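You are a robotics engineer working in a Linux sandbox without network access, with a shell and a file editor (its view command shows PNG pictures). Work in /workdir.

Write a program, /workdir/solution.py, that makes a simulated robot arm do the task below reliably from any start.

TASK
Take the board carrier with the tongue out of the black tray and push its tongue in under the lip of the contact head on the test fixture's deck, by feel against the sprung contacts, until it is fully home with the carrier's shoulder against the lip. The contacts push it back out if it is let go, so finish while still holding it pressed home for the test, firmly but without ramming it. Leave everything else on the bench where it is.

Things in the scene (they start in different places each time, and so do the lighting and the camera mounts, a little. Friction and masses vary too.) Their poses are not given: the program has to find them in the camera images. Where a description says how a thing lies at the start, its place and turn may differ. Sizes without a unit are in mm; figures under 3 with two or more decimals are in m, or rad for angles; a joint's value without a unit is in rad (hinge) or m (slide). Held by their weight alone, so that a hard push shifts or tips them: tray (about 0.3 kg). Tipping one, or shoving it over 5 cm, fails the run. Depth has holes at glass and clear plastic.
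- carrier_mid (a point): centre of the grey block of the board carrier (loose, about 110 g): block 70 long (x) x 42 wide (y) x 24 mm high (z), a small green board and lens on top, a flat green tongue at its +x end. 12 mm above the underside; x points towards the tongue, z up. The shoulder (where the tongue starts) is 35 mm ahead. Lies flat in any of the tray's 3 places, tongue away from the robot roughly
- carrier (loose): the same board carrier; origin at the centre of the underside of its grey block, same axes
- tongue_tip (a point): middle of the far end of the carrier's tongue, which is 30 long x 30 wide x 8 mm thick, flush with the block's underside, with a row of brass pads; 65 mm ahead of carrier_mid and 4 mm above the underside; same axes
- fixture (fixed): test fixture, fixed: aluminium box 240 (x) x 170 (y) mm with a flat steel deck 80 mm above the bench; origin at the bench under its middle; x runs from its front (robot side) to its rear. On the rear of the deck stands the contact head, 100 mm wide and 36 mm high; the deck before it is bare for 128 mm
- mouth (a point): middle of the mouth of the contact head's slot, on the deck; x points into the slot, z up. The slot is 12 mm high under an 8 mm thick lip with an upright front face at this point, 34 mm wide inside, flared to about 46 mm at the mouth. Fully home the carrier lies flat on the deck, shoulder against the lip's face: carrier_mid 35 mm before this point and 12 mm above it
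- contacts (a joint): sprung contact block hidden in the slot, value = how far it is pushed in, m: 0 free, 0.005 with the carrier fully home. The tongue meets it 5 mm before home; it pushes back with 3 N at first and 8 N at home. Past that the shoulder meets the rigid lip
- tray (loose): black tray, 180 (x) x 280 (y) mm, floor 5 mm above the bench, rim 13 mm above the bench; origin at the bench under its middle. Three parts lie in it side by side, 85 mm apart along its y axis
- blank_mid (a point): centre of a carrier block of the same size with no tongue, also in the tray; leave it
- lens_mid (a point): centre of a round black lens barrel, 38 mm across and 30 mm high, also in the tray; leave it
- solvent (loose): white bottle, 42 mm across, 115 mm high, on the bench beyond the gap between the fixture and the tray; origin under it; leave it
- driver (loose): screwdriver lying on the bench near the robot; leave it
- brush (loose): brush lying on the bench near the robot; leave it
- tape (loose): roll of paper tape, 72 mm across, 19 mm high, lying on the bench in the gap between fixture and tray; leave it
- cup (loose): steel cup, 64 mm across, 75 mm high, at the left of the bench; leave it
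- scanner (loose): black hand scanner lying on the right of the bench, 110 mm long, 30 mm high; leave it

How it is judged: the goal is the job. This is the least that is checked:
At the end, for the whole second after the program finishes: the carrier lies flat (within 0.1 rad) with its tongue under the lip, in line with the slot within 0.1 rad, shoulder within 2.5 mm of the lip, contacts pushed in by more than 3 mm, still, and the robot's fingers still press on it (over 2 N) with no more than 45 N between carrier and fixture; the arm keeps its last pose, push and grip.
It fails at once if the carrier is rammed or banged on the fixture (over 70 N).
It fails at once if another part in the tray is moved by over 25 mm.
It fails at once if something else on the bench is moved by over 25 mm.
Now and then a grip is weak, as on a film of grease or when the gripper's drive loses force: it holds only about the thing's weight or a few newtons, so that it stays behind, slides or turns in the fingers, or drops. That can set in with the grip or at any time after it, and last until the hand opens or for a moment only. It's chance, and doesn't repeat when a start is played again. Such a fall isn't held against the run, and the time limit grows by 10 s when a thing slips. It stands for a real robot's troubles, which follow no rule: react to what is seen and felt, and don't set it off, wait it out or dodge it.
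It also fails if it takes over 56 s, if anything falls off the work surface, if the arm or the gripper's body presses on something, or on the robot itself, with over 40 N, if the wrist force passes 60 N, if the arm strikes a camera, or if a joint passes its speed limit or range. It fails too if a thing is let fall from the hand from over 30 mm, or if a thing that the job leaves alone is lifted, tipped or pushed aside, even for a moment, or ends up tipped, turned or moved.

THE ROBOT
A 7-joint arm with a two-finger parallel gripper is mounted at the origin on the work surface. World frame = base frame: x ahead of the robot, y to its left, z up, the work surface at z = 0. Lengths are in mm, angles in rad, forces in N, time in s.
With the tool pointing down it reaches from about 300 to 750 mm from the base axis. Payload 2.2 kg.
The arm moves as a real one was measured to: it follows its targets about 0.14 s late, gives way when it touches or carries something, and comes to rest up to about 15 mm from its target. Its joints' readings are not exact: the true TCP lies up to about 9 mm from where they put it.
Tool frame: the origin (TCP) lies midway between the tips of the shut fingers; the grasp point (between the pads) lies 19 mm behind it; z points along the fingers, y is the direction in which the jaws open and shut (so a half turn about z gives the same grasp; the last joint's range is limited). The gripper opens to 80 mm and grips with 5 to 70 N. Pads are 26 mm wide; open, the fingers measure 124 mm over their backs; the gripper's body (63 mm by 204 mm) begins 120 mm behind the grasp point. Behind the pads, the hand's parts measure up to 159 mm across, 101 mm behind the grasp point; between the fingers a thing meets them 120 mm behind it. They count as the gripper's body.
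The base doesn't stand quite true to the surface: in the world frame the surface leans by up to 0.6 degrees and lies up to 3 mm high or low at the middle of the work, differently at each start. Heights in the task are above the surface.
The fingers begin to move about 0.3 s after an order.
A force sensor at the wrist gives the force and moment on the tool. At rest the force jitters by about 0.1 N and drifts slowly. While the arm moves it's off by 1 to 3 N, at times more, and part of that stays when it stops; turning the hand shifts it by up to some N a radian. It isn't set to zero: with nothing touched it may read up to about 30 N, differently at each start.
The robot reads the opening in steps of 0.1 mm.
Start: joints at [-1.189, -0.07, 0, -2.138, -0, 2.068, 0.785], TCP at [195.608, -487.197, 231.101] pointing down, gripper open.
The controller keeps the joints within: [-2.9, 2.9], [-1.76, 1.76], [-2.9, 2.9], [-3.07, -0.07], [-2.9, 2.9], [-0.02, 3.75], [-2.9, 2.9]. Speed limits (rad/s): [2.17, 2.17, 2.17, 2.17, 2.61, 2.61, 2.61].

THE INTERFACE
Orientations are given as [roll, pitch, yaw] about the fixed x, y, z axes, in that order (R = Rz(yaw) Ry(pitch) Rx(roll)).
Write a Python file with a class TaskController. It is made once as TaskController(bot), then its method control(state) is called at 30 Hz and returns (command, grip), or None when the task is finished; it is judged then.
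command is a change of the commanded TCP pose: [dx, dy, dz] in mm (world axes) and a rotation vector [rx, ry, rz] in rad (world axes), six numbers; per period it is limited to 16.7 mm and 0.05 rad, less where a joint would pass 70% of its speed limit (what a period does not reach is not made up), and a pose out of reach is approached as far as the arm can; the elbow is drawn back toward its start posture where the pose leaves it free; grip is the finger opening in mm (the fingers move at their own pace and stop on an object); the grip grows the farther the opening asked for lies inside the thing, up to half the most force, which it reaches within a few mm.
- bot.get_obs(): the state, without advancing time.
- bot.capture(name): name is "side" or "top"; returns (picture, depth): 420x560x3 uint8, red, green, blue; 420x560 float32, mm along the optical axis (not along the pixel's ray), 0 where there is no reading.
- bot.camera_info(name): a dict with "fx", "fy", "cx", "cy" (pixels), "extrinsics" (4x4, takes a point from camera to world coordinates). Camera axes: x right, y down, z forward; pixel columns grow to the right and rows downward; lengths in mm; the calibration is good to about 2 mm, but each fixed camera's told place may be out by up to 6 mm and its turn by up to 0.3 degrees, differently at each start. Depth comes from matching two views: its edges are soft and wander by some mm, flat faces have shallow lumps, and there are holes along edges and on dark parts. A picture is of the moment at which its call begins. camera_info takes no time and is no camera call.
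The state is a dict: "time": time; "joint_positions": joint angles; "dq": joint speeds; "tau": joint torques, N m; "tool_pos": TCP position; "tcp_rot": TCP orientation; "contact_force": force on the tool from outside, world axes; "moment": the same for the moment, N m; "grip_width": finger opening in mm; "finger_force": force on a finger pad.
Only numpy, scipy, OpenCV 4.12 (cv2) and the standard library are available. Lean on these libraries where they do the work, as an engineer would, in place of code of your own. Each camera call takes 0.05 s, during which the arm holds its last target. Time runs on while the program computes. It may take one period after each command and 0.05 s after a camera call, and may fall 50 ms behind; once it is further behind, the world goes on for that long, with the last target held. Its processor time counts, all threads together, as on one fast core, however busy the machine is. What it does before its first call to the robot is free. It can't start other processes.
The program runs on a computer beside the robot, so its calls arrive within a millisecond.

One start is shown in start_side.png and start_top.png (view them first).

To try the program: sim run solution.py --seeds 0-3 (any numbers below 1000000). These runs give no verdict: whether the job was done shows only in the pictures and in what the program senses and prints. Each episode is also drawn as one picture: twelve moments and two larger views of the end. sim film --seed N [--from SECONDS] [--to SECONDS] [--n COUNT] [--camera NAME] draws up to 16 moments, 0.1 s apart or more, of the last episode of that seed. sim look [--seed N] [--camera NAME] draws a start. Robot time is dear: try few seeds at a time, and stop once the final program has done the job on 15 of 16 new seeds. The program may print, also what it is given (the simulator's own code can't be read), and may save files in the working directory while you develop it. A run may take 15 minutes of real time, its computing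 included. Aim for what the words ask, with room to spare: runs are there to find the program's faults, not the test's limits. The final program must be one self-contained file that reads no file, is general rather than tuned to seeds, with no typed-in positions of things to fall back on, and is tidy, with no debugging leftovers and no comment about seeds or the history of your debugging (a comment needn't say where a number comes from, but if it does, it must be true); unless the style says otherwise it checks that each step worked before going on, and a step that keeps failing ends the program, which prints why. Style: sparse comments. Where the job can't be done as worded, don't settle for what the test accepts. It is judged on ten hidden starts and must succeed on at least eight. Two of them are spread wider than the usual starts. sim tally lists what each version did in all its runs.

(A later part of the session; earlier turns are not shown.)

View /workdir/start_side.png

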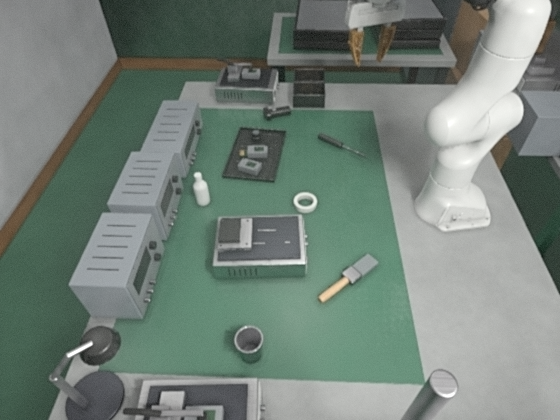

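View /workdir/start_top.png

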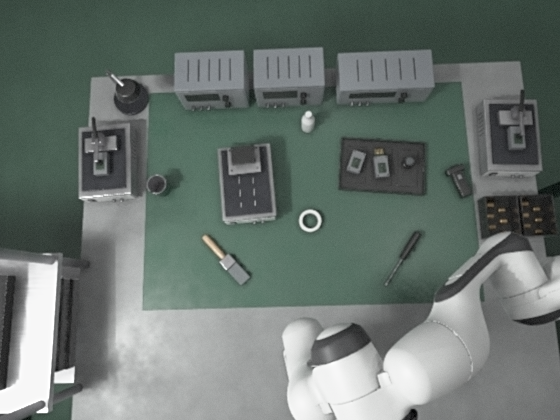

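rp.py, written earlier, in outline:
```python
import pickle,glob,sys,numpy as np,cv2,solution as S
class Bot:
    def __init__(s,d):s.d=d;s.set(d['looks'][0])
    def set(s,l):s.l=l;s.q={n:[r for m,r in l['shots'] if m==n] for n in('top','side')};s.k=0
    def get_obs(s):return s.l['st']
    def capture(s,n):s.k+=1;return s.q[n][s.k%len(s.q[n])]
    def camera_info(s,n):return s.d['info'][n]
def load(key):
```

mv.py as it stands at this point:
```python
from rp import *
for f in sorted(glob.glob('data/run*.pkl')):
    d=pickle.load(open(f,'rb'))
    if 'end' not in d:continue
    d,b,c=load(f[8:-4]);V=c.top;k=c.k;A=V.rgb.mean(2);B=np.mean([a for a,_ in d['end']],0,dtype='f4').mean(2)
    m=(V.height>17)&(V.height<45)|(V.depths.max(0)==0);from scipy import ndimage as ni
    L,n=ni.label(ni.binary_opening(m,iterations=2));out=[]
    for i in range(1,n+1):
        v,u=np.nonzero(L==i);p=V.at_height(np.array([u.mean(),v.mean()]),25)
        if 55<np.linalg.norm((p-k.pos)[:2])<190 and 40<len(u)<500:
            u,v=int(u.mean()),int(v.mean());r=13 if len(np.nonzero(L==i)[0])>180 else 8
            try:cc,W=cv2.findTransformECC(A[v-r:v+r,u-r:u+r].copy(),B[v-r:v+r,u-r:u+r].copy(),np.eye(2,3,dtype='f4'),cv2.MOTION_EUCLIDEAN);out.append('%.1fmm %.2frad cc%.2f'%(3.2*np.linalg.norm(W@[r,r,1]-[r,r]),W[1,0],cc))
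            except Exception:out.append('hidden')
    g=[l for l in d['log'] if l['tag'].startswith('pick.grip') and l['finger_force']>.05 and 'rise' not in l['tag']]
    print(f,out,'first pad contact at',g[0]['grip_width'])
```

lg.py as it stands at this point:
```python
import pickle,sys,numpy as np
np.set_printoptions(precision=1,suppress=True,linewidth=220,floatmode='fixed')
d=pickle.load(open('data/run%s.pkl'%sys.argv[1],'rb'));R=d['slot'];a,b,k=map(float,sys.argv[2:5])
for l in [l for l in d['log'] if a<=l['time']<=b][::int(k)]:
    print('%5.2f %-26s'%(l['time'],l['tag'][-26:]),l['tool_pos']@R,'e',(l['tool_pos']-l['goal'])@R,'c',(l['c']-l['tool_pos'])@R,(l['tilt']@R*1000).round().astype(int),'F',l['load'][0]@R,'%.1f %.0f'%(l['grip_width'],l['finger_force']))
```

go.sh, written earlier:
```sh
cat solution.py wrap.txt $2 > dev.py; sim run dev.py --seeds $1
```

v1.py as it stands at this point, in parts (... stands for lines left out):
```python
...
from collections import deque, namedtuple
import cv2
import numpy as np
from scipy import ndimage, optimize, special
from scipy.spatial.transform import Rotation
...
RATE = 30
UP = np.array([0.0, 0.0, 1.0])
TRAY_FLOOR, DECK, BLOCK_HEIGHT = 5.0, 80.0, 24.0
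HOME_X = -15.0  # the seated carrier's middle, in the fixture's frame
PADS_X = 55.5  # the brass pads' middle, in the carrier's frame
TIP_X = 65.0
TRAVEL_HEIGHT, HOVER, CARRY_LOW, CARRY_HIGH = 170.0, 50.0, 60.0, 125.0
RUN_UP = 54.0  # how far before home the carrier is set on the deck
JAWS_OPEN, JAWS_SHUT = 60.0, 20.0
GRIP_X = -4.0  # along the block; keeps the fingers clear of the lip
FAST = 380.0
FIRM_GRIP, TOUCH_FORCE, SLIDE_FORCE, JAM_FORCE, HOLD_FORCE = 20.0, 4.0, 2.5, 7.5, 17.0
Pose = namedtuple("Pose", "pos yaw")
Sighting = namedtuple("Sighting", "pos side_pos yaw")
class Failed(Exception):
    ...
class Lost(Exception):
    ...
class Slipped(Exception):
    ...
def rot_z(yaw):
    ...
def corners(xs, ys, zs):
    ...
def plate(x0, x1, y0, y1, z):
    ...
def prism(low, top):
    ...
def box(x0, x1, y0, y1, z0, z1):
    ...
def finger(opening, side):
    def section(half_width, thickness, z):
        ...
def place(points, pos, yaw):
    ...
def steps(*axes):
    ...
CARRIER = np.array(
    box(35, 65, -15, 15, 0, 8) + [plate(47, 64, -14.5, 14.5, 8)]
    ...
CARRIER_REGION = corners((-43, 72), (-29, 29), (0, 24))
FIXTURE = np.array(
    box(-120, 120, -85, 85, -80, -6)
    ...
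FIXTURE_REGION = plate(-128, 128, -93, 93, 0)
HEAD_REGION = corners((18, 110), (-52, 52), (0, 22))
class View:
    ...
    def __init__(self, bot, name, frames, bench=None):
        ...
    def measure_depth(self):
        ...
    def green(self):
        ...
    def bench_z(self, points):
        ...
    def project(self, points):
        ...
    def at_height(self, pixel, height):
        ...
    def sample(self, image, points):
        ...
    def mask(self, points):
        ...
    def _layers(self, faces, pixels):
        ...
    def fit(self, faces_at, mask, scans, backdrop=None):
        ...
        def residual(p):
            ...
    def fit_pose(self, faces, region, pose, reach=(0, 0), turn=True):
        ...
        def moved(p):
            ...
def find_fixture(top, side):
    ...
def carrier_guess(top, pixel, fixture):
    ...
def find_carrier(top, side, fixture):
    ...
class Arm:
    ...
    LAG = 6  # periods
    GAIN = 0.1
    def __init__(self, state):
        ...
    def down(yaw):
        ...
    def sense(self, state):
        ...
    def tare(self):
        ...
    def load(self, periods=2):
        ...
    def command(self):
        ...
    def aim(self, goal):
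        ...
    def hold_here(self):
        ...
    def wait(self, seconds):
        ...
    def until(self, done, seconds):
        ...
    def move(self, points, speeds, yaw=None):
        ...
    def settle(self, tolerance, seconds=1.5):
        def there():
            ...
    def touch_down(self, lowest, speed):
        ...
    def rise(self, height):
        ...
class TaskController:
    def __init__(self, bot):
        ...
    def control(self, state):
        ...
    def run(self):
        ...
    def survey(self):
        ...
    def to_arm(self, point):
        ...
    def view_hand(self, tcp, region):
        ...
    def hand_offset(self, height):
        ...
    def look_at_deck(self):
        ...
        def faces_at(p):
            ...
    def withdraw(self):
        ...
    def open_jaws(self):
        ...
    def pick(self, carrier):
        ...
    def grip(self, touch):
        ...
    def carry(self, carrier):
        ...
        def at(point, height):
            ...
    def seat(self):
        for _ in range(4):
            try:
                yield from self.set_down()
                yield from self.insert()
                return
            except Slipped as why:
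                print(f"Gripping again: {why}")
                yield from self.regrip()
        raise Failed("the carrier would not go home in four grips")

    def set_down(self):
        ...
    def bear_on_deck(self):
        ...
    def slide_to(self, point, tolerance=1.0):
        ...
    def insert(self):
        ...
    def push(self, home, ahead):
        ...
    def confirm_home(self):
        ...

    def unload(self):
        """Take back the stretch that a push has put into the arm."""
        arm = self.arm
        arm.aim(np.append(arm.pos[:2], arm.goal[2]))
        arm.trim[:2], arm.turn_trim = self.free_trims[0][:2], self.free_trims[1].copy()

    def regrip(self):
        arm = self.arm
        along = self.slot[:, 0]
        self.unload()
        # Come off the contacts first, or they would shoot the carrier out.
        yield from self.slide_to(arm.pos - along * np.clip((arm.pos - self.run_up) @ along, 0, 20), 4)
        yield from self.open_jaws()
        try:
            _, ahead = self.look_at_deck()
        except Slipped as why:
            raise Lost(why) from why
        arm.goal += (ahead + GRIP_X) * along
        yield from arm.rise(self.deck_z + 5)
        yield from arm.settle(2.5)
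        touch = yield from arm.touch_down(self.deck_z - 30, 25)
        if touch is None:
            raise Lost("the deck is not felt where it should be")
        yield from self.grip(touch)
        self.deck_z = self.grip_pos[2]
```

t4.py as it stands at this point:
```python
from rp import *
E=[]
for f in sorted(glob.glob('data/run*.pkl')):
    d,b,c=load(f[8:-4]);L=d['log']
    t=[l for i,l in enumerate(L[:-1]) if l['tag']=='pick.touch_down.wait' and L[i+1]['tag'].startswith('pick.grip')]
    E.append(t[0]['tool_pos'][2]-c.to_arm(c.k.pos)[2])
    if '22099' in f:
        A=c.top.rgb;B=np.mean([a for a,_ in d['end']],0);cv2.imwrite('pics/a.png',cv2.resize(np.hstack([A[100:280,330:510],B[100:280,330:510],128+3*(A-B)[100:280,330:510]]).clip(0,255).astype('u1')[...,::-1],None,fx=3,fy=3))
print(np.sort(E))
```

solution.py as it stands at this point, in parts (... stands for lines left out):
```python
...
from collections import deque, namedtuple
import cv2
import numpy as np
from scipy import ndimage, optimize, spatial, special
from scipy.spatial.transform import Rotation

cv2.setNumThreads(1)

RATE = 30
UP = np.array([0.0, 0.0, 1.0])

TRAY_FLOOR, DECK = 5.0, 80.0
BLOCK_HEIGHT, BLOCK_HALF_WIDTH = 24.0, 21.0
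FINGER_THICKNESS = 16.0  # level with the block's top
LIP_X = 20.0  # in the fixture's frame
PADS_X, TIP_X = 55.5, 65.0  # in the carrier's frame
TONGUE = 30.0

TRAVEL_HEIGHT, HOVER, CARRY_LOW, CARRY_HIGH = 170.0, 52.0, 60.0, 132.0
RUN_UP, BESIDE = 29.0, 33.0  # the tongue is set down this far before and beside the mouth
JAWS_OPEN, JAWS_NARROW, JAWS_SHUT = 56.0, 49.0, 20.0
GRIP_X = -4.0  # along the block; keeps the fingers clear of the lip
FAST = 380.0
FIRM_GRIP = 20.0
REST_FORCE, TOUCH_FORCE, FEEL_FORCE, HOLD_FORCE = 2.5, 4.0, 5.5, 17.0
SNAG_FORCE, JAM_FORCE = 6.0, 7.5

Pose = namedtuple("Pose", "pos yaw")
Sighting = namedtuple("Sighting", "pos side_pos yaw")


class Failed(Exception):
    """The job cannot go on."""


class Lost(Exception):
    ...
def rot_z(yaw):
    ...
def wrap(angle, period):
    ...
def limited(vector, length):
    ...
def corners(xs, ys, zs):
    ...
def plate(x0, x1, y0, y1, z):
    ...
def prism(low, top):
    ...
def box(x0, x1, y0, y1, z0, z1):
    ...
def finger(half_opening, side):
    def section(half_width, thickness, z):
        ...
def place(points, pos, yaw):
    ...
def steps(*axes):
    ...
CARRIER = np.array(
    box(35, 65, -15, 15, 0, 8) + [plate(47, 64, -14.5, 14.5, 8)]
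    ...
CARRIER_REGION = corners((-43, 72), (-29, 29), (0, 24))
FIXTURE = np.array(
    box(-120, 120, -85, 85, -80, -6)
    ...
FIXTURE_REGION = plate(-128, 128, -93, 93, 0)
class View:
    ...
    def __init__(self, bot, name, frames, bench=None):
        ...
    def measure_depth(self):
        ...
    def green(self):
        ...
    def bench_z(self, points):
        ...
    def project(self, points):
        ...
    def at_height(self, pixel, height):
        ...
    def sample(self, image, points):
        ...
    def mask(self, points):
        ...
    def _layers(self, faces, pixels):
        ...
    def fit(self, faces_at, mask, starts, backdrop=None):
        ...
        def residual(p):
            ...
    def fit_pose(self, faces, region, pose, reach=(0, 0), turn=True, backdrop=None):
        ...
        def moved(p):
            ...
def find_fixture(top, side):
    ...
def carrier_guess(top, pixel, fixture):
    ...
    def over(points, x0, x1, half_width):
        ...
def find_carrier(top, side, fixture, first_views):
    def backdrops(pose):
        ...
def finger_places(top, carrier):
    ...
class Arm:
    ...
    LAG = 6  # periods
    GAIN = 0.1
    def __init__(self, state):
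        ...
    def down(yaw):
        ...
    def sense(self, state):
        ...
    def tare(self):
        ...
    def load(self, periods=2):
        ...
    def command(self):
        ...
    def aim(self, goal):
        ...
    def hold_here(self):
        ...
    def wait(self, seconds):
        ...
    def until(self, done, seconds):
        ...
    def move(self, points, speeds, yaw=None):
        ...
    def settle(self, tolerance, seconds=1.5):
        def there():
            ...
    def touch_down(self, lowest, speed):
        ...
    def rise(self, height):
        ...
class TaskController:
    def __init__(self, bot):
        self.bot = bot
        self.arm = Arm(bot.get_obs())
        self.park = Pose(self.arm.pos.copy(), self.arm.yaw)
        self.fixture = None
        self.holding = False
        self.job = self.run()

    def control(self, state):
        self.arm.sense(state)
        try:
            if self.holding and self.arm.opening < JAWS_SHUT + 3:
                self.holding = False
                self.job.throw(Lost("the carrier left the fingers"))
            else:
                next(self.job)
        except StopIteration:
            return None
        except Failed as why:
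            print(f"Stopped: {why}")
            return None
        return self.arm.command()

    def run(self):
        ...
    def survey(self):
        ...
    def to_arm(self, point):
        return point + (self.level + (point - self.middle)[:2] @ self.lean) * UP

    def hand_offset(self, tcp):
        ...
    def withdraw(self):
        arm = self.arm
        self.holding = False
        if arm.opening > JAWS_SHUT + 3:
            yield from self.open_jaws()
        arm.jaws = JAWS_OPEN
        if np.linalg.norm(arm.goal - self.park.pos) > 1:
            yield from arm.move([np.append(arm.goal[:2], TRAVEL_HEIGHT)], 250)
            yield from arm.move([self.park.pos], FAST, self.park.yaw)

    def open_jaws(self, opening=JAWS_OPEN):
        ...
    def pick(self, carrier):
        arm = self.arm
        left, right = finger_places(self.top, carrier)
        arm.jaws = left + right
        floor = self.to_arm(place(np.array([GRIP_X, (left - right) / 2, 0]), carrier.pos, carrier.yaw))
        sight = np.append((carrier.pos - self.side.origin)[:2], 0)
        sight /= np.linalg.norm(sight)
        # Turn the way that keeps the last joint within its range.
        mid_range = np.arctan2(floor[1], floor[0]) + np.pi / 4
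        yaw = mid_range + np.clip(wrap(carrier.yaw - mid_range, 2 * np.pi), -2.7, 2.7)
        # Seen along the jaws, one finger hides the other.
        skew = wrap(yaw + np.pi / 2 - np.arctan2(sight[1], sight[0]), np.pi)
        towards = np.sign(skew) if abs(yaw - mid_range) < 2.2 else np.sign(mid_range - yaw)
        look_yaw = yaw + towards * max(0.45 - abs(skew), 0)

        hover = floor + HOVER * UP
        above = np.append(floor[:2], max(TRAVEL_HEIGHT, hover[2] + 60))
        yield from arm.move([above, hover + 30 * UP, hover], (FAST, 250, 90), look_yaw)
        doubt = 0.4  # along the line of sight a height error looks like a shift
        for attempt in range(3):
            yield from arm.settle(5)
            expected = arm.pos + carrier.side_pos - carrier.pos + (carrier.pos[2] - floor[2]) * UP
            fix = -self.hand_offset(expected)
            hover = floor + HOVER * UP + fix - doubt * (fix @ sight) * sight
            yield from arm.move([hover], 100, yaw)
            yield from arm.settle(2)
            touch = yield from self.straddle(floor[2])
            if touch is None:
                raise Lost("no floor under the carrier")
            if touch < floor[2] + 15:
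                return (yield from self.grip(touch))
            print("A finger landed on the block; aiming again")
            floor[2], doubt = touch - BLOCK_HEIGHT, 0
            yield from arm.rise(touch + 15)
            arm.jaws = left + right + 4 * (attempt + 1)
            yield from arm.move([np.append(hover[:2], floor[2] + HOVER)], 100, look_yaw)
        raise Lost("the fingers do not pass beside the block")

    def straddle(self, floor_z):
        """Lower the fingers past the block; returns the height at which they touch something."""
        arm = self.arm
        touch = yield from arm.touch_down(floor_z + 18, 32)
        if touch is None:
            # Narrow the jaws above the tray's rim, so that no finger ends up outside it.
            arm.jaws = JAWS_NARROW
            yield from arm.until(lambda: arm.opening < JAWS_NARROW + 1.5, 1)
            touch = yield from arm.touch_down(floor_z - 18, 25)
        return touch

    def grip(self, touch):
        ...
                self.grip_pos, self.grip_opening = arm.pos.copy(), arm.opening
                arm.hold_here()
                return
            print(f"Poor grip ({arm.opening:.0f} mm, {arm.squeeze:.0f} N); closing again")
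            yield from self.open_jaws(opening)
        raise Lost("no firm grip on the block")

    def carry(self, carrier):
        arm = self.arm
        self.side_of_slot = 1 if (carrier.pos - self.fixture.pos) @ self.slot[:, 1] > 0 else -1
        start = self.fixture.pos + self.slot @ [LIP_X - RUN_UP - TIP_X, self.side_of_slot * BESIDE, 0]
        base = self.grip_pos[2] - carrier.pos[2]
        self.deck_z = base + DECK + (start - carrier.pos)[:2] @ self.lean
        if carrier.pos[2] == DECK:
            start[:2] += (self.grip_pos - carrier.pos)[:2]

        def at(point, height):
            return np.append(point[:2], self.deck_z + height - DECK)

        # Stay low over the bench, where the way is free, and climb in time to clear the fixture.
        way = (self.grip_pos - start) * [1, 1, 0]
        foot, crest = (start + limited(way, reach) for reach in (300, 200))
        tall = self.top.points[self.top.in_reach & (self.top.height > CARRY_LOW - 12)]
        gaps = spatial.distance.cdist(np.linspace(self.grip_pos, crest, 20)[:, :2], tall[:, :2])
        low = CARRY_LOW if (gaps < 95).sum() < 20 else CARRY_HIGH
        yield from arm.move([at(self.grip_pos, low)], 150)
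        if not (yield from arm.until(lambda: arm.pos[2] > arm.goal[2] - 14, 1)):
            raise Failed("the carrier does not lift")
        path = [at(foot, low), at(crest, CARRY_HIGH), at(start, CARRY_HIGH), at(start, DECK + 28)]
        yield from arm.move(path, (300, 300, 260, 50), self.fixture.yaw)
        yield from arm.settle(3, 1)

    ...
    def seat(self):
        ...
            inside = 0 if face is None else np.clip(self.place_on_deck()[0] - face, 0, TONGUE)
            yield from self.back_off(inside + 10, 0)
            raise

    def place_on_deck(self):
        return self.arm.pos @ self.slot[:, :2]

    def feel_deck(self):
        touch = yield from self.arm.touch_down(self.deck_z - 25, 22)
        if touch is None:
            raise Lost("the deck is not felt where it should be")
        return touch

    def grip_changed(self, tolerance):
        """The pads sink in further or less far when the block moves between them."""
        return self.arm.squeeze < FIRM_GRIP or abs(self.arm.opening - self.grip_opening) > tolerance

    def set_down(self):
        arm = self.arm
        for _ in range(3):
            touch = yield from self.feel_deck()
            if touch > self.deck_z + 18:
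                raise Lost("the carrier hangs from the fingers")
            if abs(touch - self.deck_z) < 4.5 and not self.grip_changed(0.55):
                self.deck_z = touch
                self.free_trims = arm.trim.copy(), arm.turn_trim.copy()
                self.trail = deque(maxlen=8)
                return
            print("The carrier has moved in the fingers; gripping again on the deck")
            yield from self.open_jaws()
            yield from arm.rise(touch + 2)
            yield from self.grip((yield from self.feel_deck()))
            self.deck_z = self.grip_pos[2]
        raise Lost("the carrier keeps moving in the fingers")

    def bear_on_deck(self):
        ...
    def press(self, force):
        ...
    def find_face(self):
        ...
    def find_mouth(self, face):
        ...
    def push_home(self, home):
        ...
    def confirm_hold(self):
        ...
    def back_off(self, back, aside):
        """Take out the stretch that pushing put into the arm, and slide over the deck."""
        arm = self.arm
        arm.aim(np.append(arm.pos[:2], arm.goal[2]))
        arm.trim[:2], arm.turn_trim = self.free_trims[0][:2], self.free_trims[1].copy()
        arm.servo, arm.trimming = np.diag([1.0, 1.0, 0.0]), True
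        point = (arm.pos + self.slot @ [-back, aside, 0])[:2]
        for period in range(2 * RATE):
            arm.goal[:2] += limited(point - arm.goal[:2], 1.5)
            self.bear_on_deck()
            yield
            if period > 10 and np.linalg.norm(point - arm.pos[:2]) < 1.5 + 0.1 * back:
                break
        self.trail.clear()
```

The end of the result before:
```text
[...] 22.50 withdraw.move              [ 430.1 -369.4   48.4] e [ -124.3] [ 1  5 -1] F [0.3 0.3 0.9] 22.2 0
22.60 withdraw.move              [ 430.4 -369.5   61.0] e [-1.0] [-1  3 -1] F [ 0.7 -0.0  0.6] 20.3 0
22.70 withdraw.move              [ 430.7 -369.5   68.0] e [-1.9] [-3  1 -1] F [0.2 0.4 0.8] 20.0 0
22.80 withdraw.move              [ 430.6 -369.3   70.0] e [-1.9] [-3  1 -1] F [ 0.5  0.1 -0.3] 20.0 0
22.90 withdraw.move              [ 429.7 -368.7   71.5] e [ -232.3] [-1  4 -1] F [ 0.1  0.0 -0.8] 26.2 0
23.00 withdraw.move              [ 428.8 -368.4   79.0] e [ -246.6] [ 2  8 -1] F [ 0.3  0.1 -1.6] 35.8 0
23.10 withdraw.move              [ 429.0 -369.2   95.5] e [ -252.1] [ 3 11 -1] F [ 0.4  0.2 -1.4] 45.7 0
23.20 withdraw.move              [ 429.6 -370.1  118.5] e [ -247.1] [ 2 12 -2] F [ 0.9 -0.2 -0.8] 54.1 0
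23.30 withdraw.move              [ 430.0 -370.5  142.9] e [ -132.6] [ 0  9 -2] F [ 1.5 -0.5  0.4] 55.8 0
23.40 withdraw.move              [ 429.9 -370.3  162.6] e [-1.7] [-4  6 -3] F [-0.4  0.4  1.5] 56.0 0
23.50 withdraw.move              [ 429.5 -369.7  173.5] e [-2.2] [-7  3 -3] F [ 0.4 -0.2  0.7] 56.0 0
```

```bash
cd /workdir; python3 - <<'E'
s=open('solution.py').read()
def rep(a,b):
    global s
    assert s.count(a)==1,a
    s=s.replace(a,b)
rep("arm.touch_down(floor_z + 18, 32)","arm.touch_down(floor_z + 23, 32)")
rep("""        yield from arm.move([at(self.grip_pos, low)], 150)
        if not (yield from arm.until(lambda: arm.pos[2] > arm.goal[2] - 14, 1)):
            raise Failed("the carrier does not lift")
""","""        yield from self.lift(low - carrier.pos[2])
        self.deck_z = self.grip_pos[2] + DECK - carrier.pos[2] + (start - carrier.pos)[:2] @ self.lean

        def at(point, height):
            return np.append(point[:2], self.deck_z + height - DECK)

""")
rep("""        base = self.grip_pos[2] - carrier.pos[2]
        self.deck_z = base + DECK + (start - carrier.pos)[:2] @ self.lean
""","")
rep("""(self.grip_pos - carrier.pos)[:2]

        def at(point, height):
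            return np.append(point[:2], self.deck_z + height - DECK)

""","""(self.grip_pos - carrier.pos)[:2]
""")
rep("    def carry(self, carrier):",'''    def regrip(self):
        """Let go of the carrier where it rests and take it again."""
        arm = self.arm
        yield from self.open_jaws()
        yield from arm.rise(arm.pos[2] + 3)
        touch = yield from arm.touch_down(arm.pos[2] - 35, 22)
        if touch is None:
            raise Lost("no floor under the carrier")
        yield from self.grip(touch)

    def lift(self, height):
        arm = self.arm
        for _ in range(3):
            for _ in arm.move([self.grip_pos + height * UP], 150):
                if arm.squeeze < FIRM_GRIP:
                    break
                yield
            else:
                if (yield from arm.until(lambda: arm.pos[2] > arm.goal[2] - 14, 1)):
                    return
                raise Failed("the carrier does not lift")
            print("The grip has lost force; putting the carrier back to grip again")
            yield from arm.move([self.grip_pos], 120)
            yield from arm.until(lambda: arm.pos[2] < self.grip_pos[2] + 3, 1)
            yield from self.regrip()
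        raise Lost("the grip keeps losing force")

    def carry(self, carrier):''')
rep("""            yield from self.open_jaws()
            yield from arm.rise(touch + 2)
            yield from self.grip((yield from self.feel_deck()))
""","""            yield from self.regrip()
""")
rep('''    def feel_deck(self):
        touch = yield from self.arm.touch_down(self.deck_z - 25, 22)
        if touch is None:
            raise Lost("the deck is not felt where it should be")
        return touch

''','')
rep("""            touch = yield from self.feel_deck()
""","""            touch = yield from arm.touch_down(self.deck_z - 25, 22)
            if touch is None:
                raise Lost("the deck is not felt where it should be")
""")
rep("""        self.fixture = None
        self.holding = False
""","""        self.top = self.side = self.first_views = None
        self.lean = self.level = self.middle = None  # the bench plane in the arm's frame
        self.fixture = self.slot = self.side_of_slot = None
        self.grip_pos = self.grip_opening = self.deck_z = self.free_trims = None
        self.trail = deque(maxlen=8)
        self.holding = False
""")
rep("                self.trail = deque(maxlen=8)\n","                self.trail.clear()\n")
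rep('''Sighting = namedtuple("Sighting", "pos side_pos yaw")''','''Sighting = namedtuple("Sighting", "pos side_pos yaw")  # pos is the mean of both cameras''')
open('solution.py','w').write(s)
s=open('wrap.txt').read()
i=s.index("    def feel_deck");j=s.index("    def control")
s=s[:i]+s[j:]
open('wrap.txt','w').write(s)
E
cat > inj3.txt <<'E'

_T2=TaskController
class TaskController(_T2):
    t0=None;over=False;m=0
    def grip_changed(s,tol):
        s.m+=1
        return s.m==1 or super().grip_changed(tol)
    def control(s,st):
        if s.t0 is None and 'lift' in s.tag():s.t0=st['time']+(-.1 if s.fixture.pos[1]>0 else .35)
        on=s.t0 is not None and st['time']>s.t0 and not s.over
        if on and s.arm.jaws>40:s.over=True;on=False
        r=super().control(st)
        return (r[0],41.7) if r is not None and on else r
E
sh go.sh 118-121 inj3.txt | grep -v "^seed.*drawn"; sed -n '/^def find_fixture/,/^class TaskController/p' solution.py; awk 'length>110' solution.py
```

```text
seed 118: ran (37.18 s, 0.46 s of it while the program computed)
  peaks (forces smoothed over 0.04 s; joint_speed as a share of its limit): {'wrist_N': 17.97, 'joint_speed': 0.32}
  printed:
      t=0.0 fixture [ 563.8 -261.9   80. ] -0.2 carrier [544.5  90.3   5. ] 0.49
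      t=4.1 hand [-4.  0.  0.] 0.89
    The grip has lost force; putting the carrier back to grip again
    The carrier has moved in the fingers; gripping again on the deck
      t=28.7 face after [28.7 -0.6] side 1
      t=32.2 mouth after [  3.8 -36.5]
      t=35.7 end: past home -0.0, lateral from entry 5.3
    Done: the carrier is held pressed home
      END 19288 t=35.7 F [-17.5  -1.8   4.3] tilt [ 4.5 14.1  2.7] w 39.895 sq 35
      first pad contact [47.874] narrow at 18.0 above floor
seed 119: ran (32.93 s, 0.62 s of it while the program computed)
  peaks (forces smoothed over 0.04 s; joint_speed as a share of its limit): {'wrist_N': 17.22, 'joint_speed': 0.23}
  printed:
      t=0.0 fixture [593.3 257.3  80. ] -0.25 carrier [ 475.4 -250.2    5. ] -0.44
      t=3.5 hand [-1.1 12.5  0. ] 0.90
    The grip has lost force; putting the carrier back to grip again
    The carrier has moved in the fingers; gripping again on the deck
      t=26.6 face after [31.3  0.6] side -1
      t=27.9 mouth after [ 2.5 16.8]
      t=31.5 end: past home 0.5, lateral from entry 4.4
    Done: the carrier is held pressed home
      END 21500 t=31.5 F [-17.3   1.    3.7] tilt [-2.2 12.7  2.9] w 40.097 sq 35
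      first pad contact [62.519000000000005] narrow at 17.0 above floor
seed 120: ran (33.79 s, 0.51 s of it while the program computed)
  peaks (forces smoothed over 0.04 s; joint_speed as a share of its limit): {'wrist_N': 18.05, 'joint_speed': 0.27}
  printed:
      t=0.0 fixture [588.9 191.2  80. ] 0.11 carrier [ 560.5 -320.3    5. ] -0.37
      t=3.3 hand [ 5.  -8.5  0. ] 0.85
    The grip has lost force; putting the carrier back to grip again
    The carrier has moved in the fingers; gripping again on the deck
      t=26.5 face after [26.4  0. ] side -1
      t=28.4 mouth after [ 3.2 24.9]
      t=32.3 end: past home 1.0, lateral from entry 4.8
    Done: the carrier is held pressed home
      END 21104 t=32.3 F [-17.7   0.9   4.1] tilt [-2.9 14.1  1.1] w 39.895 sq 35
      first pad contact [55.146] narrow at 19.8 above floor
seed 121: ran (33.35 s, 0.47 s of it while the program computed)
  peaks (forces smoothed over 0.04 s; joint_speed as a share of its limit): {'wrist_N': 18.25, 'joint_speed': 0.22}
  printed:
      t=0.0 fixture [572.3 212.6  80. ] 0.05 carrier [ 497.4 -340.2    5. ] -0.35
      t=3.2 hand [3.  0.9 0. ] 0.90
    The grip has lost force; putting the carrier back to grip again
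    The carrier has moved in the fingers; gripping again on the deck
      t=26.4 face after [27.5  0.5] side -1
      t=28.2 mouth after [ 2.9 21.5]
      t=31.9 end: past home 0.9, lateral from entry 5.3
    Done: the carrier is held pressed home
      END 19429 t=31.9 F [-17.5   1.9   4.2] tilt [-4.5 13.3  1. ] w 39.895 sq 35
      first pad contact [45.652] narrow at 16.5 above floor
4 run
def find_fixture(top, side):
    raised = ndimage.binary_fill_holes(top.in_reach & (top.height > 55) & (top.height < 135))
    disc = cv2.getStructuringElement(cv2.MORPH_ELLIPSE, (19, 19))
    labels, count = ndimage.label(cv2.morphologyEx(raised.astype(np.uint8), cv2.MORPH_OPEN, disc))
    if not count:
        raise Lost("no fixture in view")
    body = (labels == 1 + np.argmax(np.bincount(labels.ravel())[1:])) & top.in_reach
    (x, y), (a, b), angle = cv2.minAreaRect(top.points[body][:, :2].astype(np.float32))
    yaw = wrap(np.radians(angle + (0 if a > b else 90)), np.pi)
    pose, score = top.fit_pose(FIXTURE, FIXTURE_REGION, Pose(np.array([x, y, DECK]), yaw), (6, 6))
    beside, side_score = side.fit_pose(FIXTURE, FIXTURE_REGION, pose, (18, 24), turn=False)
    if score < 0.5:
        raise Lost("the fixture does not match its model")
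    side_pos = beside.pos if side_score > 0.6 else pose.pos
    return Sighting((pose.pos + side_pos) / 2, side_pos, pose.yaw)


def carrier_guess(top, pixel, fixture):
    """Rough pose of a carrier whose brass pads are at this pixel, or None."""
    def over(points, x0, x1, half_width):
        x, y, _ = np.moveaxis((points - fixture.pos) @ rot_z(fixture.yaw), -1, 0)
        return (x0 < x) & (x < x1) & (np.abs(y) < half_width)

    floor = DECK if over(top.at_height(pixel, DECK + 8), -120, 120, 85) else TRAY_FLOOR
    pads = top.at_height(pixel, floor + 8) - 8 * UP
    lid = corners(np.arange(-26, 27, 6.5) - PADS_X, (-13, 0, 13), [BLOCK_HEIGHT])
    yaws = np.arange(-np.pi, np.pi, 0.08)
    lids = np.array([place(lid, pads, yaw) for yaw in yaws])
    rises = top.sample(top.height, lids) - floor
    match = np.where((rises < 45) & ~over(lids, LIP_X - 4, 120, 56), rises.clip(0, 18), 0).mean(1)
    best = np.argmax(ndimage.gaussian_filter1d(match, 1.5, mode="wrap"))
    if match[best] < 9:
        return None
    pos = pads - PADS_X * rot_z(yaws[best])[:, 0]
    around = place(corners((-30, -10, 10, 30), (-32, 32), [0]), pos, yaws[best])
    if floor == TRAY_FLOOR and top.sample(top.green(), around).mean() > 0.7:
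        pos[2] = 0
    return Pose(pos, yaws[best])


def find_carrier(top, side, fixture, first_views):
    def backdrops(pose):
        return first_views if pose.pos[2] == DECK else (None, None)

    warmth = cv2.GaussianBlur(top.rgb[..., 0] - top.rgb[..., 2], (0, 0), 1)
    brass = cv2.morphologyEx(warmth, cv2.MORPH_TOPHAT, np.ones((17, 17), np.uint8))
    labels, count = ndimage.label((brass > 7) & (warmth > 4) & ndimage.binary_fill_holes(top.in_reach))
    areas = np.bincount(labels.ravel())
    fits = []
    for label in range(1, count + 1):
        if not 12 <= areas[label] <= 220:
            continue
        v, u = np.nonzero(labels == label)
        pixel = np.average([u, v], axis=1, weights=brass[v, u])
        guess = carrier_guess(top, pixel, fixture)
        if guess is not None:
            pose, score = top.fit_pose(CARRIER, CARRIER_REGION, guess, backdrop=backdrops(guess)[0])
            if np.linalg.norm(top.project(place(np.array([PADS_X, 0, 8]), *pose)) - pixel) < 3:
                fits.append((pose, score))
    pose, score = max(fits, key=lambda f: f[1], default=(None, 0))
    if score < 0.68:
        raise Lost("no carrier lying face up in view")
    expected = pose.pos + 2 * (fixture.side_pos - fixture.pos)
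    beside, score = side.fit_pose(
        CARRIER, CARRIER_REGION, Pose(expected, pose.yaw), (6, 12), False, backdrops(pose)[1])
    side_pos = beside.pos if score > 0.6 and np.linalg.norm(beside.pos - expected) < 15 else expected
    return Sighting((pose.pos + side_pos) / 2, side_pos, pose.yaw)


def finger_places(top, carrier):
    """Distance of the left and right pad from the carrier's middle that keeps clear of its neighbours."""
    seen_from_top = 2 * carrier.pos - carrier.side_pos
    ys = np.arange(34, 66, 2.0)
    places = []
    for side in (1, -1):
        strip = corners(GRIP_X + np.arange(-20, 21, 4), side * ys, [BLOCK_HEIGHT])
        heights = top.sample(top.height, place(strip, seen_from_top, carrier.yaw)).reshape(-1, len(ys))
        blocked = (heights > carrier.pos[2] + 14).sum(0) >= 2
        room = ys[np.argmax(blocked)] if blocked.any() else ys[-1]
        places.append(BLOCK_HALF_WIDTH + np.clip(0.45 * (room - BLOCK_HALF_WIDTH - FINGER_THICKNESS), 6, 12))
    return places


class Arm:
    """Keeps the hand pointing down and trims the commands so that it reaches its goal."""

    LAG = 6  # periods
    GAIN = 0.1

    def __init__(self, state):
        self.loads, self.track = deque(maxlen=6), deque(maxlen=4)
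        self.sense(state)
        self.goal, self.yaw = self.pos.copy(), float(state["tcp_rot"][2])
        self.sent_pos, self.sent_rot = self.pos.copy(), self.rot
        self.trim, self.turn_trim = np.zeros(3), np.zeros(3)
        self.past = deque([(self.goal.copy(), self.yaw)] * self.LAG, maxlen=self.LAG)
        self.servo = np.eye(3)  # projects onto the directions held by position
        self.trimming = True
        self.jaws = JAWS_OPEN
        self.tare()

    @staticmethod
    def down(yaw):
        return Rotation.from_euler("xyz", [np.pi, 0, yaw])

    def sense(self, state):
        self.pos = np.array(state["tool_pos"], float)
        self.track.append(self.pos)
        self.rot = Rotation.from_euler("xyz", state["tcp_rot"])
        self.opening, self.squeeze = state["grip_width"], state["finger_force"]
        self.loads.append(np.r_[state["contact_force"], 1000 * np.asarray(state["moment"])])

    def tare(self):
        self.zero = np.mean(self.loads, axis=0)

    def load(self, periods=2):
        """Force (N) and moment (N mm) since the last tare."""
        return (np.mean(list(self.loads)[-periods:], axis=0) - self.zero).reshape(2, 3)

    def command(self):
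        due, due_yaw = self.past[0]
        self.past.append((self.goal.copy(), self.yaw))
        slow_goal = np.linalg.norm(self.servo @ (self.goal - due)) < 10 and abs(self.yaw - due_yaw) < 0.03
        if self.trimming and slow_goal and np.linalg.norm(self.servo @ (self.pos - self.track[0])) < 3:
            self.trim += self.GAIN * limited(self.servo @ (due - self.pos), 8)
            self.turn_trim += self.GAIN * (self.down(due_yaw) * self.rot.inv()).as_rotvec()
        shift = limited(self.goal + self.trim - self.sent_pos, 15)
        target = Rotation.from_rotvec(self.turn_trim) * self.down(self.yaw)
        turn = limited((target * self.sent_rot.inv()).as_rotvec(), 0.045)
        self.sent_pos = self.sent_pos + shift
        self.sent_rot = Rotation.from_rotvec(turn) * self.sent_rot
        return np.r_[shift, turn], self.jaws

    def aim(self, goal):
        self.goal = np.array(goal)
        self.past.extend([(self.goal.copy(), self.yaw)] * self.LAG)

    def hold_here(self):
        """Go back to position control at the present place without a jump in the command."""
        self.trim, self.servo = self.sent_pos - self.pos, np.eye(3)
        self.aim(self.pos)

    def wait(self, seconds):
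        for _ in range(round(seconds * RATE)):
            yield

    def until(self, done, seconds):
        for _ in range(round(seconds * RATE)):
            if done():
                return True
            yield
        return done()

    def move(self, points, speeds, yaw=None):
        """Follow a path with rounded corners, turning the hand on the way."""
        self.servo = np.eye(3)
        path = np.array([self.goal, *points])
        yaw = self.yaw if yaw is None else yaw
        times = np.r_[0, np.cumsum(np.linalg.norm(np.diff(path, axis=0), axis=1) / speeds + 1e-6)]
        periods = 1 + round(RATE * max(times[-1], abs(yaw - self.yaw) / 0.9))
        share = np.r_[np.zeros(8), np.linspace(0, 1, periods + 1), np.ones(8)]
        columns = [np.interp(share * times[-1], times, c) for c in path.T]
        columns.append(np.interp(share, [0, 0.85], [self.yaw, yaw]))
        for row in ndimage.gaussian_filter1d(columns, 3, mode="nearest", truncate=2.6).T:
            self.goal, self.yaw = row[:3].copy(), row[3]
            yield

    def settle(self, tolerance, seconds=1.5):
        def there():
            tilt = (self.down(self.yaw) * self.rot.inv()).magnitude()
            return np.linalg.norm(self.servo @ (self.goal - self.pos)) < tolerance and tilt < 0.012

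        yield from self.wait(0.25)
        yield from self.until(there, seconds)
        if np.linalg.norm(self.servo @ (self.goal - self.pos)) > 15:
            raise Failed("the arm cannot reach its goal")

    def touch_down(self, lowest, speed):
        """Go down until something bears the hand; returns the height there, or None."""
        self.tare()
        self.servo = np.diag([1.0, 1.0, 0.0])
        while self.pos[2] > lowest and self.goal[2] > lowest - 25:
            self.goal[2] -= speed / RATE
            yield
            if self.load()[0][2] > TOUCH_FORCE:
                yield from self.wait(0.2)
                if self.load()[0][2] > TOUCH_FORCE / 2:
                    return self.pos[2]
        return None

    def rise(self, height):
        """Lift off after touch_down."""
        self.trim[2] = 3.0  # friction leaves the hand below its target on the way up
        self.aim(np.append(self.goal[:2], height))
        self.servo = np.eye(3)
        yield from self.wait(0.2)
        yield from self.until(lambda: self.pos[2] > height - 1.5, 1.5)


class TaskController:
```

```bash
cd /workdir; cat > t5.py <<'E'
from rp import *
E={1:[],-1:[]}
for f in sorted(glob.glob('data/run*.pkl')):
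    d,b,c=load(f[8:-4])
    if 'push' not in d['log'][-2]['tag'] and 'confirm' not in d['log'][-2]['tag']:continue
    E[int(np.sign(c.fixture.pos[1]))].append(((c.fixture.pos-d['log'][-1]['tool_pos'])@c.slot)[1])
for k,v in E.items():print(k,len(v),np.mean(v).round(1),np.std(v).round(1),np.sort(v))
E
OPENBLAS_NUM_THREADS=1 python3 t5.py
python3 - <<'E'
s=open('solution.py').read()
def rep(a,b):
    global s
    assert s.count(a)==1,a
    s=s.replace(a,b)
rep("floor_z + 23, 32","floor_z + 21.5, 32")
rep("UP = np.array([0.0, 0.0, 1.0])\n","UP = np.array([0.0, 0.0, 1.0])\nHAND_EYE = np.array([0.0, 6.0, 0.0])  # mean of where the cameras put the hand less where the arm does\n")
rep("return point + (self.level","return point - HAND_EYE + (self.level")
rep("expected = arm.pos + carrier.side_pos - carrier.pos + (carrier.pos[2] - floor[2]) * UP","expected = arm.pos + HAND_EYE + carrier.side_pos - carrier.pos + (carrier.pos[2] - floor[2]) * UP")
rep("""        if carrier.pos[2] == DECK:
            start[:2] += (self.grip_pos - carrier.pos)[:2]
""","""        # A grip taken on the deck has shown the true hand-eye offset there.
        start -= (carrier.pos - self.grip_pos) if carrier.pos[2] == DECK else HAND_EYE
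""")
rep("start + limited(way, reach)","start + limited(way, reach)")
open('solution.py','w').write(s)
E
sh go.sh 119,120,122,123 | grep -v "^seed.*drawn"
```

```text
1 20 5.4 3.3 [-1.7  1.   1.8  2.1  2.2  3.   3.   4.5  5.1  5.4  5.5  6.   7.3  7.3  7.5  7.6  8.4  8.8 10.6 12. ]
-1 15 7.3 4.8 [-0.8  2.1  4.3  5.2  5.5  5.7  5.9  6.4  7.   7.5  7.6  9.2 10.3 13.7 20.6]
seed 119: ran (24.97 s, 0.49 s of it while the program computed)
  peaks (forces smoothed over 0.04 s; joint_speed as a share of its limit): {'wrist_N': 17.51, 'joint_speed': 0.23}
  printed:
      t=0.0 fixture [593.3 257.2  80. ] -0.25 carrier [ 475.4 -250.2    5. ] -0.44
      t=3.3 hand [-1.2  3.1  0. ] 0.92
      t=17.9 face after [27.2 -0.2] side -1
      t=19.8 mouth after [ 3.3 23.3]
      t=23.5 end: past home 0.6, lateral from entry 4.7
    Done: the carrier is held pressed home
      END 21500 t=23.5 F [-17.1  -0.8   4.1] tilt [ 0.1 13.1  1.6] w 40.198 sq 35
      first pad contact [62.519000000000005] narrow at 14.8 above floor
seed 120: ran (25.62 s, 0.83 s of it while the program computed)
  peaks (forces smoothed over 0.04 s; joint_speed as a share of its limit): {'wrist_N': 17.96, 'joint_speed': 0.27}
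  printed:
      t=0.0 fixture [588.9 191.2  80. ] 0.11 carrier [ 560.5 -320.4    5. ] -0.37
      t=3.7 hand [  5.  -15.4   0. ] 0.88
      t=17.1 face after [27.  -0.9] side -1
      t=20.7 mouth after [ 2.7 32.3]
      t=24.2 end: past home 0.7, lateral from entry 4.7
    Done: the carrier is held pressed home
      END 21104 t=24.2 F [-17.7   1.2   4.6] tilt [-5.8 13.5  0.5] w 39.895 sq 35
      first pad contact [52.217] narrow at 17.7 above floor
seed 122: ran (24.72 s, 0.63 s of it while the program computed)
  peaks (forces smoothed over 0.04 s; joint_speed as a share of its limit): {'wrist_N': 17.31, 'joint_speed': 0.26}
  printed:
      t=0.0 fixture [582.2 201.5  80. ] -0.21 carrier [ 574.6 -235.6    5. ] -0.12
      t=3.7 hand [-2.  -7.2  0. ] 0.69
      t=16.9 face after [33.2 -1.3] side -1
      t=19.7 mouth after [ 2.9 33.8]
      t=23.3 end: past home 0.4, lateral from entry 5.1
    Done: the carrier is held pressed home
      END 18310 t=23.3 F [-17.3   0.8   3.9] tilt [ 0.1 13.5  1.6] w 39.794000000000004 sq 35
      first pad contact [42.824] narrow at 14.2 above floor
seed 123: ran (24.32 s, 0.67 s of it while the program computed)
  peaks (forces smoothed over 0.04 s; joint_speed as a share of its limit): {'wrist_N': 18.38, 'joint_speed': 0.29}
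  printed:
      t=0.0 fixture [ 543.8 -203.3   80. ] -0.22 carrier [525.5  35.    5. ] -0.19
      t=3.9 hand [ 2.4 -8.5  0. ] 0.72
      t=16.7 face after [21.4 -0.3] side 1
      t=18.9 mouth after [  2.7 -26.4]
      t=22.7 end: past home 0.2, lateral from entry 6.1
    Done: the carrier is held pressed home
      END 20435 t=22.7 F [-17.7  -1.3   5. ] tilt [ 5.5 13.6  2. ] w 39.895 sq 35
      first pad contact [45.652] narrow at 11.8 above floor
4 run
```

```bash
cd /workdir; OPENBLAS_NUM_THREADS=1 python3 mv.py | cut -c1-130; python3 lg.py 21500 4.3 9 3; cat > t6.py <<'E'
from rp import *
d,b,c=load('21500');l=[l for l in d['looks'] if l['kind']=='hand'][0];b.set(l);V=S.View(b,'side',2,c.side.bench);k=c.k;T=[]
for W in(c.side,V):
    u,v=V.project(k.side_pos+[0,0,30]).astype(int);K=10
    im=cv2.resize((W.rgb[v-30:v+30,u-30:u+30]*1.5).clip(0,255).astype('u1'),None,fx=K,fy=K,interpolation=cv2.INTER_CUBIC)
    for q in V.project(S.place(S.CARRIER,k.side_pos,k.yaw)):
        e=np.roll(q,-1,0)-q
        if e[0,0]*e[1,1]<e[0,1]*e[1,0]:cv2.polylines(im,[((q-[u-30,v-30]+.5)*K).astype('i4')],True,(255,0,0),1)
    T.append(im)
cv2.imwrite('pics/a.png',np.hstack(T)[...,::-1])
L=d['log'];t=[l for i,l in enumerate(L[:-1]) if 'straddle.touch_down.wait' in l['tag']][-1];print('floor err',t['tool_pos'][2]-c.to_arm(k.pos)[2],(t['tool_pos']-k.pos)@S.rot_z(k.yaw))
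E
python3 t6.py
```

View /workdir/pics/a.png

```text
data/run17612.pkl ['0.4mm 0.01rad cc0.99', '0.2mm -0.02rad cc0.99'] first pad contact at 53.53
data/run18167.pkl ['0.6mm 0.01rad cc0.99', '0.8mm -0.00rad cc0.97'] first pad contact at 48.985
data/run18310.pkl ['0.4mm -0.01rad cc0.99', '0.5mm 0.00rad cc0.99'] first pad contact at 42.824
data/run18751.pkl ['0.5mm -0.01rad cc0.99', '0.4mm -0.01rad cc0.99'] first pad contact at 41.208
data/run19019.pkl ['1.2mm -0.01rad cc0.96', '0.7mm -0.14rad cc0.95', '0.5mm 0.03rad cc0.95'] first pad contact at 48.985
data/run19288.pkl ['0.0mm 0.05rad cc0.95', '0.2mm 0.00rad cc1.00'] first pad contact at 47.874
data/run19429.pkl ['0.1mm -0.00rad cc1.00', '0.6mm -0.09rad cc0.93', '0.2mm -0.01rad cc1.00', '0.4mm 0.00rad cc0.96'] first pad co
data/run19519.pkl ['0.2mm 0.00rad cc0.98', '0.7mm 0.01rad cc0.98'] first pad contact at 52.823
data/run19625.pkl ['0.6mm 0.01rad cc0.99', '0.4mm 0.01rad cc0.99'] first pad contact at 59.791999999999994
data/run20435.pkl ['0.2mm -0.00rad cc1.00', '0.3mm -0.01rad cc0.99'] first pad contact at 45.652
data/run20734.pkl ['0.1mm 0.00rad cc1.00', '0.1mm 0.00rad cc1.00'] first pad contact at 45.652
data/run21032.pkl ['0.3mm -0.01rad cc1.00', '0.1mm 0.00rad cc1.00'] first pad contact at 40.4
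data/run21104.pkl ['0.9mm 0.01rad cc0.97', '0.4mm 0.07rad cc0.89', '2.1mm 0.02rad cc0.80'] first pad contact at 45.652
data/run21500.pkl ['0.6mm 0.03rad cc0.93', '0.9mm -0.00rad cc0.98'] first pad contact at 47.874
data/run21533.pkl ['0.4mm 0.01rad cc0.98', '0.2mm -0.04rad cc0.91', '0.1mm -0.01rad cc0.97'] first pad contact at 45.652
data/run22099.pkl ['0.0mm -0.00rad cc1.00', '1.2mm 0.51rad cc0.95', '0.8mm 0.02rad cc0.92', '3.7mm 0.00rad cc0.94'] first pad cont
 4.33 pick.settle.until          [ 521.5 -130.4   54.3] e [-0.6 -1.5 -1.6] c [-1.1  0.1  5.0] [-7  2  4] F [-1.7  2.2  0.0] 62.5 0
 4.42 pick.settle.until          [ 521.4 -130.6   54.2] e [-0.7 -1.7 -1.6] c [-0.9  0.7  5.6] [-8  2  5] F [-1.7  2.1  0.0] 62.5 0
 4.53 pick.settle.until          [ 521.4 -130.9   54.1] e [-0.7 -1.9 -1.7] c [-0.6  1.5  6.1] [-9  3  5] F [-1.7  2.3  0.0] 62.5 0
 4.62 pick.settle.until          [ 521.4 -130.9   54.1] e [-0.8 -1.9 -1.7] c [-0.4  2.1  6.7] [-9  3  5] F [-1.5  2.4  0.2] 62.5 0
 4.72 pick.settle.until          [ 521.4 -130.5   54.0] e [-0.7 -1.5 -1.8] c [-0.2  2.2  7.3] [-7  2  4] F [-1.4  2.5  0.1] 62.5 0
 4.83 pick.settle.until          [ 521.5 -130.0   54.0] e [-0.6 -1.0 -1.9] c [-0.1  2.0  7.9] [-5  2  3] F [-1.5  2.3  0.3] 62.5 0
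 4.92 pick.settle.until          [ 521.6 -129.5   53.9] e [-0.5 -0.5 -1.9] c [-0.0  1.8  8.5] [-3  2  2] F [-1.7  2.3 -0.1] 62.5 0
 5.03 pick.straddle.touch_down   [ 521.7 -129.3   54.0] e [-0.4 -0.3  1.4] c [-0.0  1.6  5.2] [-1  1  1] F [-0.2 -0.0  0.2] 62.5 0
 5.12 pick.straddle.touch_down   [ 522.1 -129.2   54.0] e [-0.1 -0.3  4.6] c [-0.3  1.7  2.0] [-1  0  1] F [-0.2  0.1 -0.0] 62.5 0
 5.22 pick.straddle.touch_down   [ 522.5 -129.4   54.1] e [ 0.4 -0.4  7.9] c [-0.8  1.9 -1.3] [-2 -1  0] F [ 0.1 -0.0 -0.0] 62.5 0
 5.33 pick.straddle.touch_down   [ 522.6 -129.4   53.9] e [ 0.5 -0.4 10.8] c [-1.1  2.1 -4.2] [-2 -3  0] F [0.2 0.2 0.2] 62.5 0
 5.42 pick.straddle.touch_down   [ 522.1 -129.3   52.8] e [-0.0 -0.3 13.0] c [-0.6  2.0 -6.4] [-2 -4  0] F [ 0.1 -0.1 -0.0] 62.5 0
 5.53 pick.straddle.touch_down   [ 521.2 -129.0   50.9] e [-0.9 -0.0 14.3] c [ 0.4  1.8 -7.6] [-2 -3  0] F [-0.1  0.2  0.2] 62.5 0
 5.62 pick.straddle.touch_down   [ 520.7 -128.8   48.2] e [-1.4  0.2 14.7] c [ 1.3  1.5 -8.1] [-2 -3  0] F [-0.3  0.5  0.7] 62.5 0
 5.72 pick.straddle.touch_down   [ 520.6 -128.6   44.9] e [-1.5  0.4 14.7] c [ 1.9  1.3 -8.0] [-1 -2  0] F [-0.2  0.4  0.1] 62.5 0
 5.83 pick.straddle.touch_down   [ 520.5 -128.6   41.3] e [-1.6  0.4 14.3] c [ 2.5  1.1 -7.7] [ 0 -1  0] F [-0.0  0.1 -0.3] 62.5 0
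 5.92 pick.straddle.touch_down   [ 520.4 -128.5   37.7] e [-1.7  0.5 13.9] c [ 3.1  0.9 -7.3] [ 0 -1  0] F [0.1 0.4 0.1] 62.5 0
 6.03 pick.straddle.touch_down   [ 520.4 -128.5   34.3] e [-1.7  0.5 13.6] c [ 3.6  0.8 -7.0] [0 0 0] F [ 0.1  0.2 -0.0] 62.5 0
 6.12 pick.straddle.touch_down   [ 520.5 -128.5   31.0] e [-1.7  0.5 13.6] c [ 4.1  0.6 -6.9] [1 0 0] F [ 0.1  0.0 -0.1] 62.5 0
 6.22 pick.straddle.touch_down   [ 520.5 -128.5   27.8] e [-1.6  0.5 13.6] c [ 4.5  0.4 -6.9] [1 0 0] F [-0.1 -0.2  0.4] 62.5 0
 6.33 pick.straddle.until        [ 520.6 -128.7   24.7] e [-1.5  0.3 12.6] c [ 4.8  0.6 -6.0] [0 0 0] F [-0.2  0.3  0.2] 62.5 0
 6.42 pick.straddle.until        [ 520.6 -128.7   21.7] e [-1.6  0.3  9.6] c [ 5.4  0.5 -3.0] [0 0 0] F [ 0.4 -0.3  0.2] 62.5 0
 6.53 pick.straddle.until        [ 520.3 -128.6   19.7] e [-1.8  0.4  7.6] c [ 6.1  0.2 -1.0] [1 1 0] F [ 0.2 -0.2  0.1] 62.5 0
 6.62 pick.straddle.until        [ 520.3 -128.6   19.0] e [-1.8  0.4  6.9] c [ 6.7  0.1 -0.3] [0 1 0] F [0.2 0.1 0.2] 62.5 0
 6.72 pick.straddle.until        [ 520.3 -128.8   19.0] e [-1.8  0.2  6.9] c [ 7.2  0.2 -0.3] [0 1 0] F [ 0.0 -0.0  0.4] 56.4 0
 6.83 pick.straddle.touch_down   [ 520.4 -128.9   19.1] e [-1.8  0.1  7.8] c [ 7.7  0.4 -1.2] [0 1 0] F [-0.0  0.0 -0.1] 50.1 0
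 6.92 pick.straddle.touch_down   [ 520.5 -128.9   19.1] e [-1.6  0.1 10.3] c [ 8.0  0.3 -3.7] [0 0 0] F [-0.1 -0.1 -0.0] 49.1 0
 7.03 pick.straddle.touch_down   [ 520.8 -128.8   18.5] e [-1.3  0.1 12.3] c [ 8.2  0.2 -5.6] [ 0 -1  0] F [-0.1 -0.2  0.1] 49.0 0
 7.12 pick.straddle.touch_down   [ 521.2 -128.9   17.1] e [-0.9  0.1 13.3] c [ 8.1  0.3 -6.7] [-1 -1  0] F [ 0.1 -0.0  0.6] 49.0 0
 7.22 pick.straddle.touch_down   [ 521.5 -129.0   14.8] e [-0.6  0.0 13.6] c [ 8.0  0.3 -6.9] [-1 -2  0] F [-0.2 -0.5  0.3] 49.0 0
 7.33 pick.straddle.touch_down   [ 521.8 -129.0   12.2] e [-0.4 -0.0 13.4] c [ 7.9  0.4 -6.8] [ 0 -1  0] F [-0.3 -0.3 -0.0] 49.0 0
 7.42 pick.straddle.touch_down   [ 522.0 -129.1    9.4] e [-0.1 -0.1 13.1] c [ 7.7  0.4 -6.5] [ 0 -1  0] F [-0.3 -0.6 -0.2] 49.0 0
 7.53 pick.straddle.touch_down   [ 522.2 -129.1    6.7] e [ 0.1 -0.1 13.0] c [ 7.5  0.5 -6.3] [0 0 0] F [-0.4  0.1  0.3] 49.0 0
 7.62 pick.straddle.touch_down   [ 522.4 -129.0    4.2] e [ 0.3 -0.1 12.9] c [ 7.2  0.5 -6.3] [1 0 0] F [-1.3 -0.3  4.8] 49.0 3
 7.72 k.straddle.touch_down.wait [ 523.1 -129.1    4.3] e [ 0.9 -0.1 13.0] c [ 6.4  0.6 -6.4] [ 0 -1  0] F [-2.1  0.0  4.4] 49.0 2
 7.83 k.straddle.touch_down.wait [ 523.1 -129.1    4.3] e [ 1.0 -0.1 13.0] c [ 6.1  0.6 -6.4] [ 0 -1  0] F [-2.0 -0.0  4.2] 49.0 2
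 7.92 pick.grip.rise.wait        [ 523.3 -129.2    4.4] e [ 1.2 -0.2 -3.8] c [5.5 0.7 8.0] [ 0 -1  0] F [-2.5 -0.0  2.9] 49.0 2
 8.03 pick.grip.rise.wait        [ 525.0 -129.4    5.5] e [ 2.9 -0.4 -2.8] c [3.2 1.0 7.9] [ 0 -4  0] F [-0.4 -0.3 -0.2] 49.0 0
 8.12 pick.grip.rise.until       [ 526.5 -129.5    6.4] e [ 4.4 -0.5 -1.8] c [0.4 1.3 7.6] [ 0 -6  0] F [-0.4 -0.1 -0.2] 49.0 0
 8.22 pick.grip.rise.until       [ 526.7 -129.5    6.7] e [ 4.6 -0.6 -1.6] c [-1.2  1.5  7.8] [ 0 -6  0] F [-0.3  0.0 -0.6] 49.0 0
 8.32 pick.grip.rise.until       [ 526.4 -129.5    6.6] e [ 4.3 -0.5 -1.7] c [-2.2  1.6  8.4] [ 0 -5  0] F [-0.2  0.1 -0.3] 49.0 0
 8.43 pick.grip.rise.until       [ 525.9 -129.4    6.4] e [ 3.7 -0.4 -1.8] c [-2.8  1.7  9.1] [ 0 -3  0] F [-0.3  0.1 -0.4] 49.0 0
 8.53 pick.grip.rise.until       [ 525.3 -129.3    6.3] e [ 3.2 -0.3 -1.9] c [-3.3  1.7  9.8] [ 0 -1  0] F [-0.5  0.1 -0.4] 49.0 0
 8.62 pick.grip.rise.until       [ 524.9 -129.3    6.5] e [ 2.8 -0.3 -1.7] c [-3.7  1.8 10.1] [0 0 0] F [-0.5 -0.2 -0.1] 49.0 0
 8.72 pick.grip.until            [ 524.7 -129.4    7.1] e [ 2.6 -0.4 -1.2] c [-3.8  1.9  9.7] [0 1 0] F [-0.2  0.1 -0.3] 49.0 0
 8.82 pick.grip.until            [ 524.7 -129.5    7.7] e [ 2.6 -0.5 -0.5] c [-3.8  2.0  9.1] [0 1 0] F [-0.3  0.3 -0.2] 49.0 0
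 8.93 pick.grip.until            [ 524.8 -129.6    8.1] e [ 2.7 -0.6 -0.1] c [-3.9  2.1  8.7] [0 0 0] F [ 0.1  0.1 -0.2] 49.0 0
floor err 0.4629925497312106 [ 1.3 -4.8 -0.7]
```

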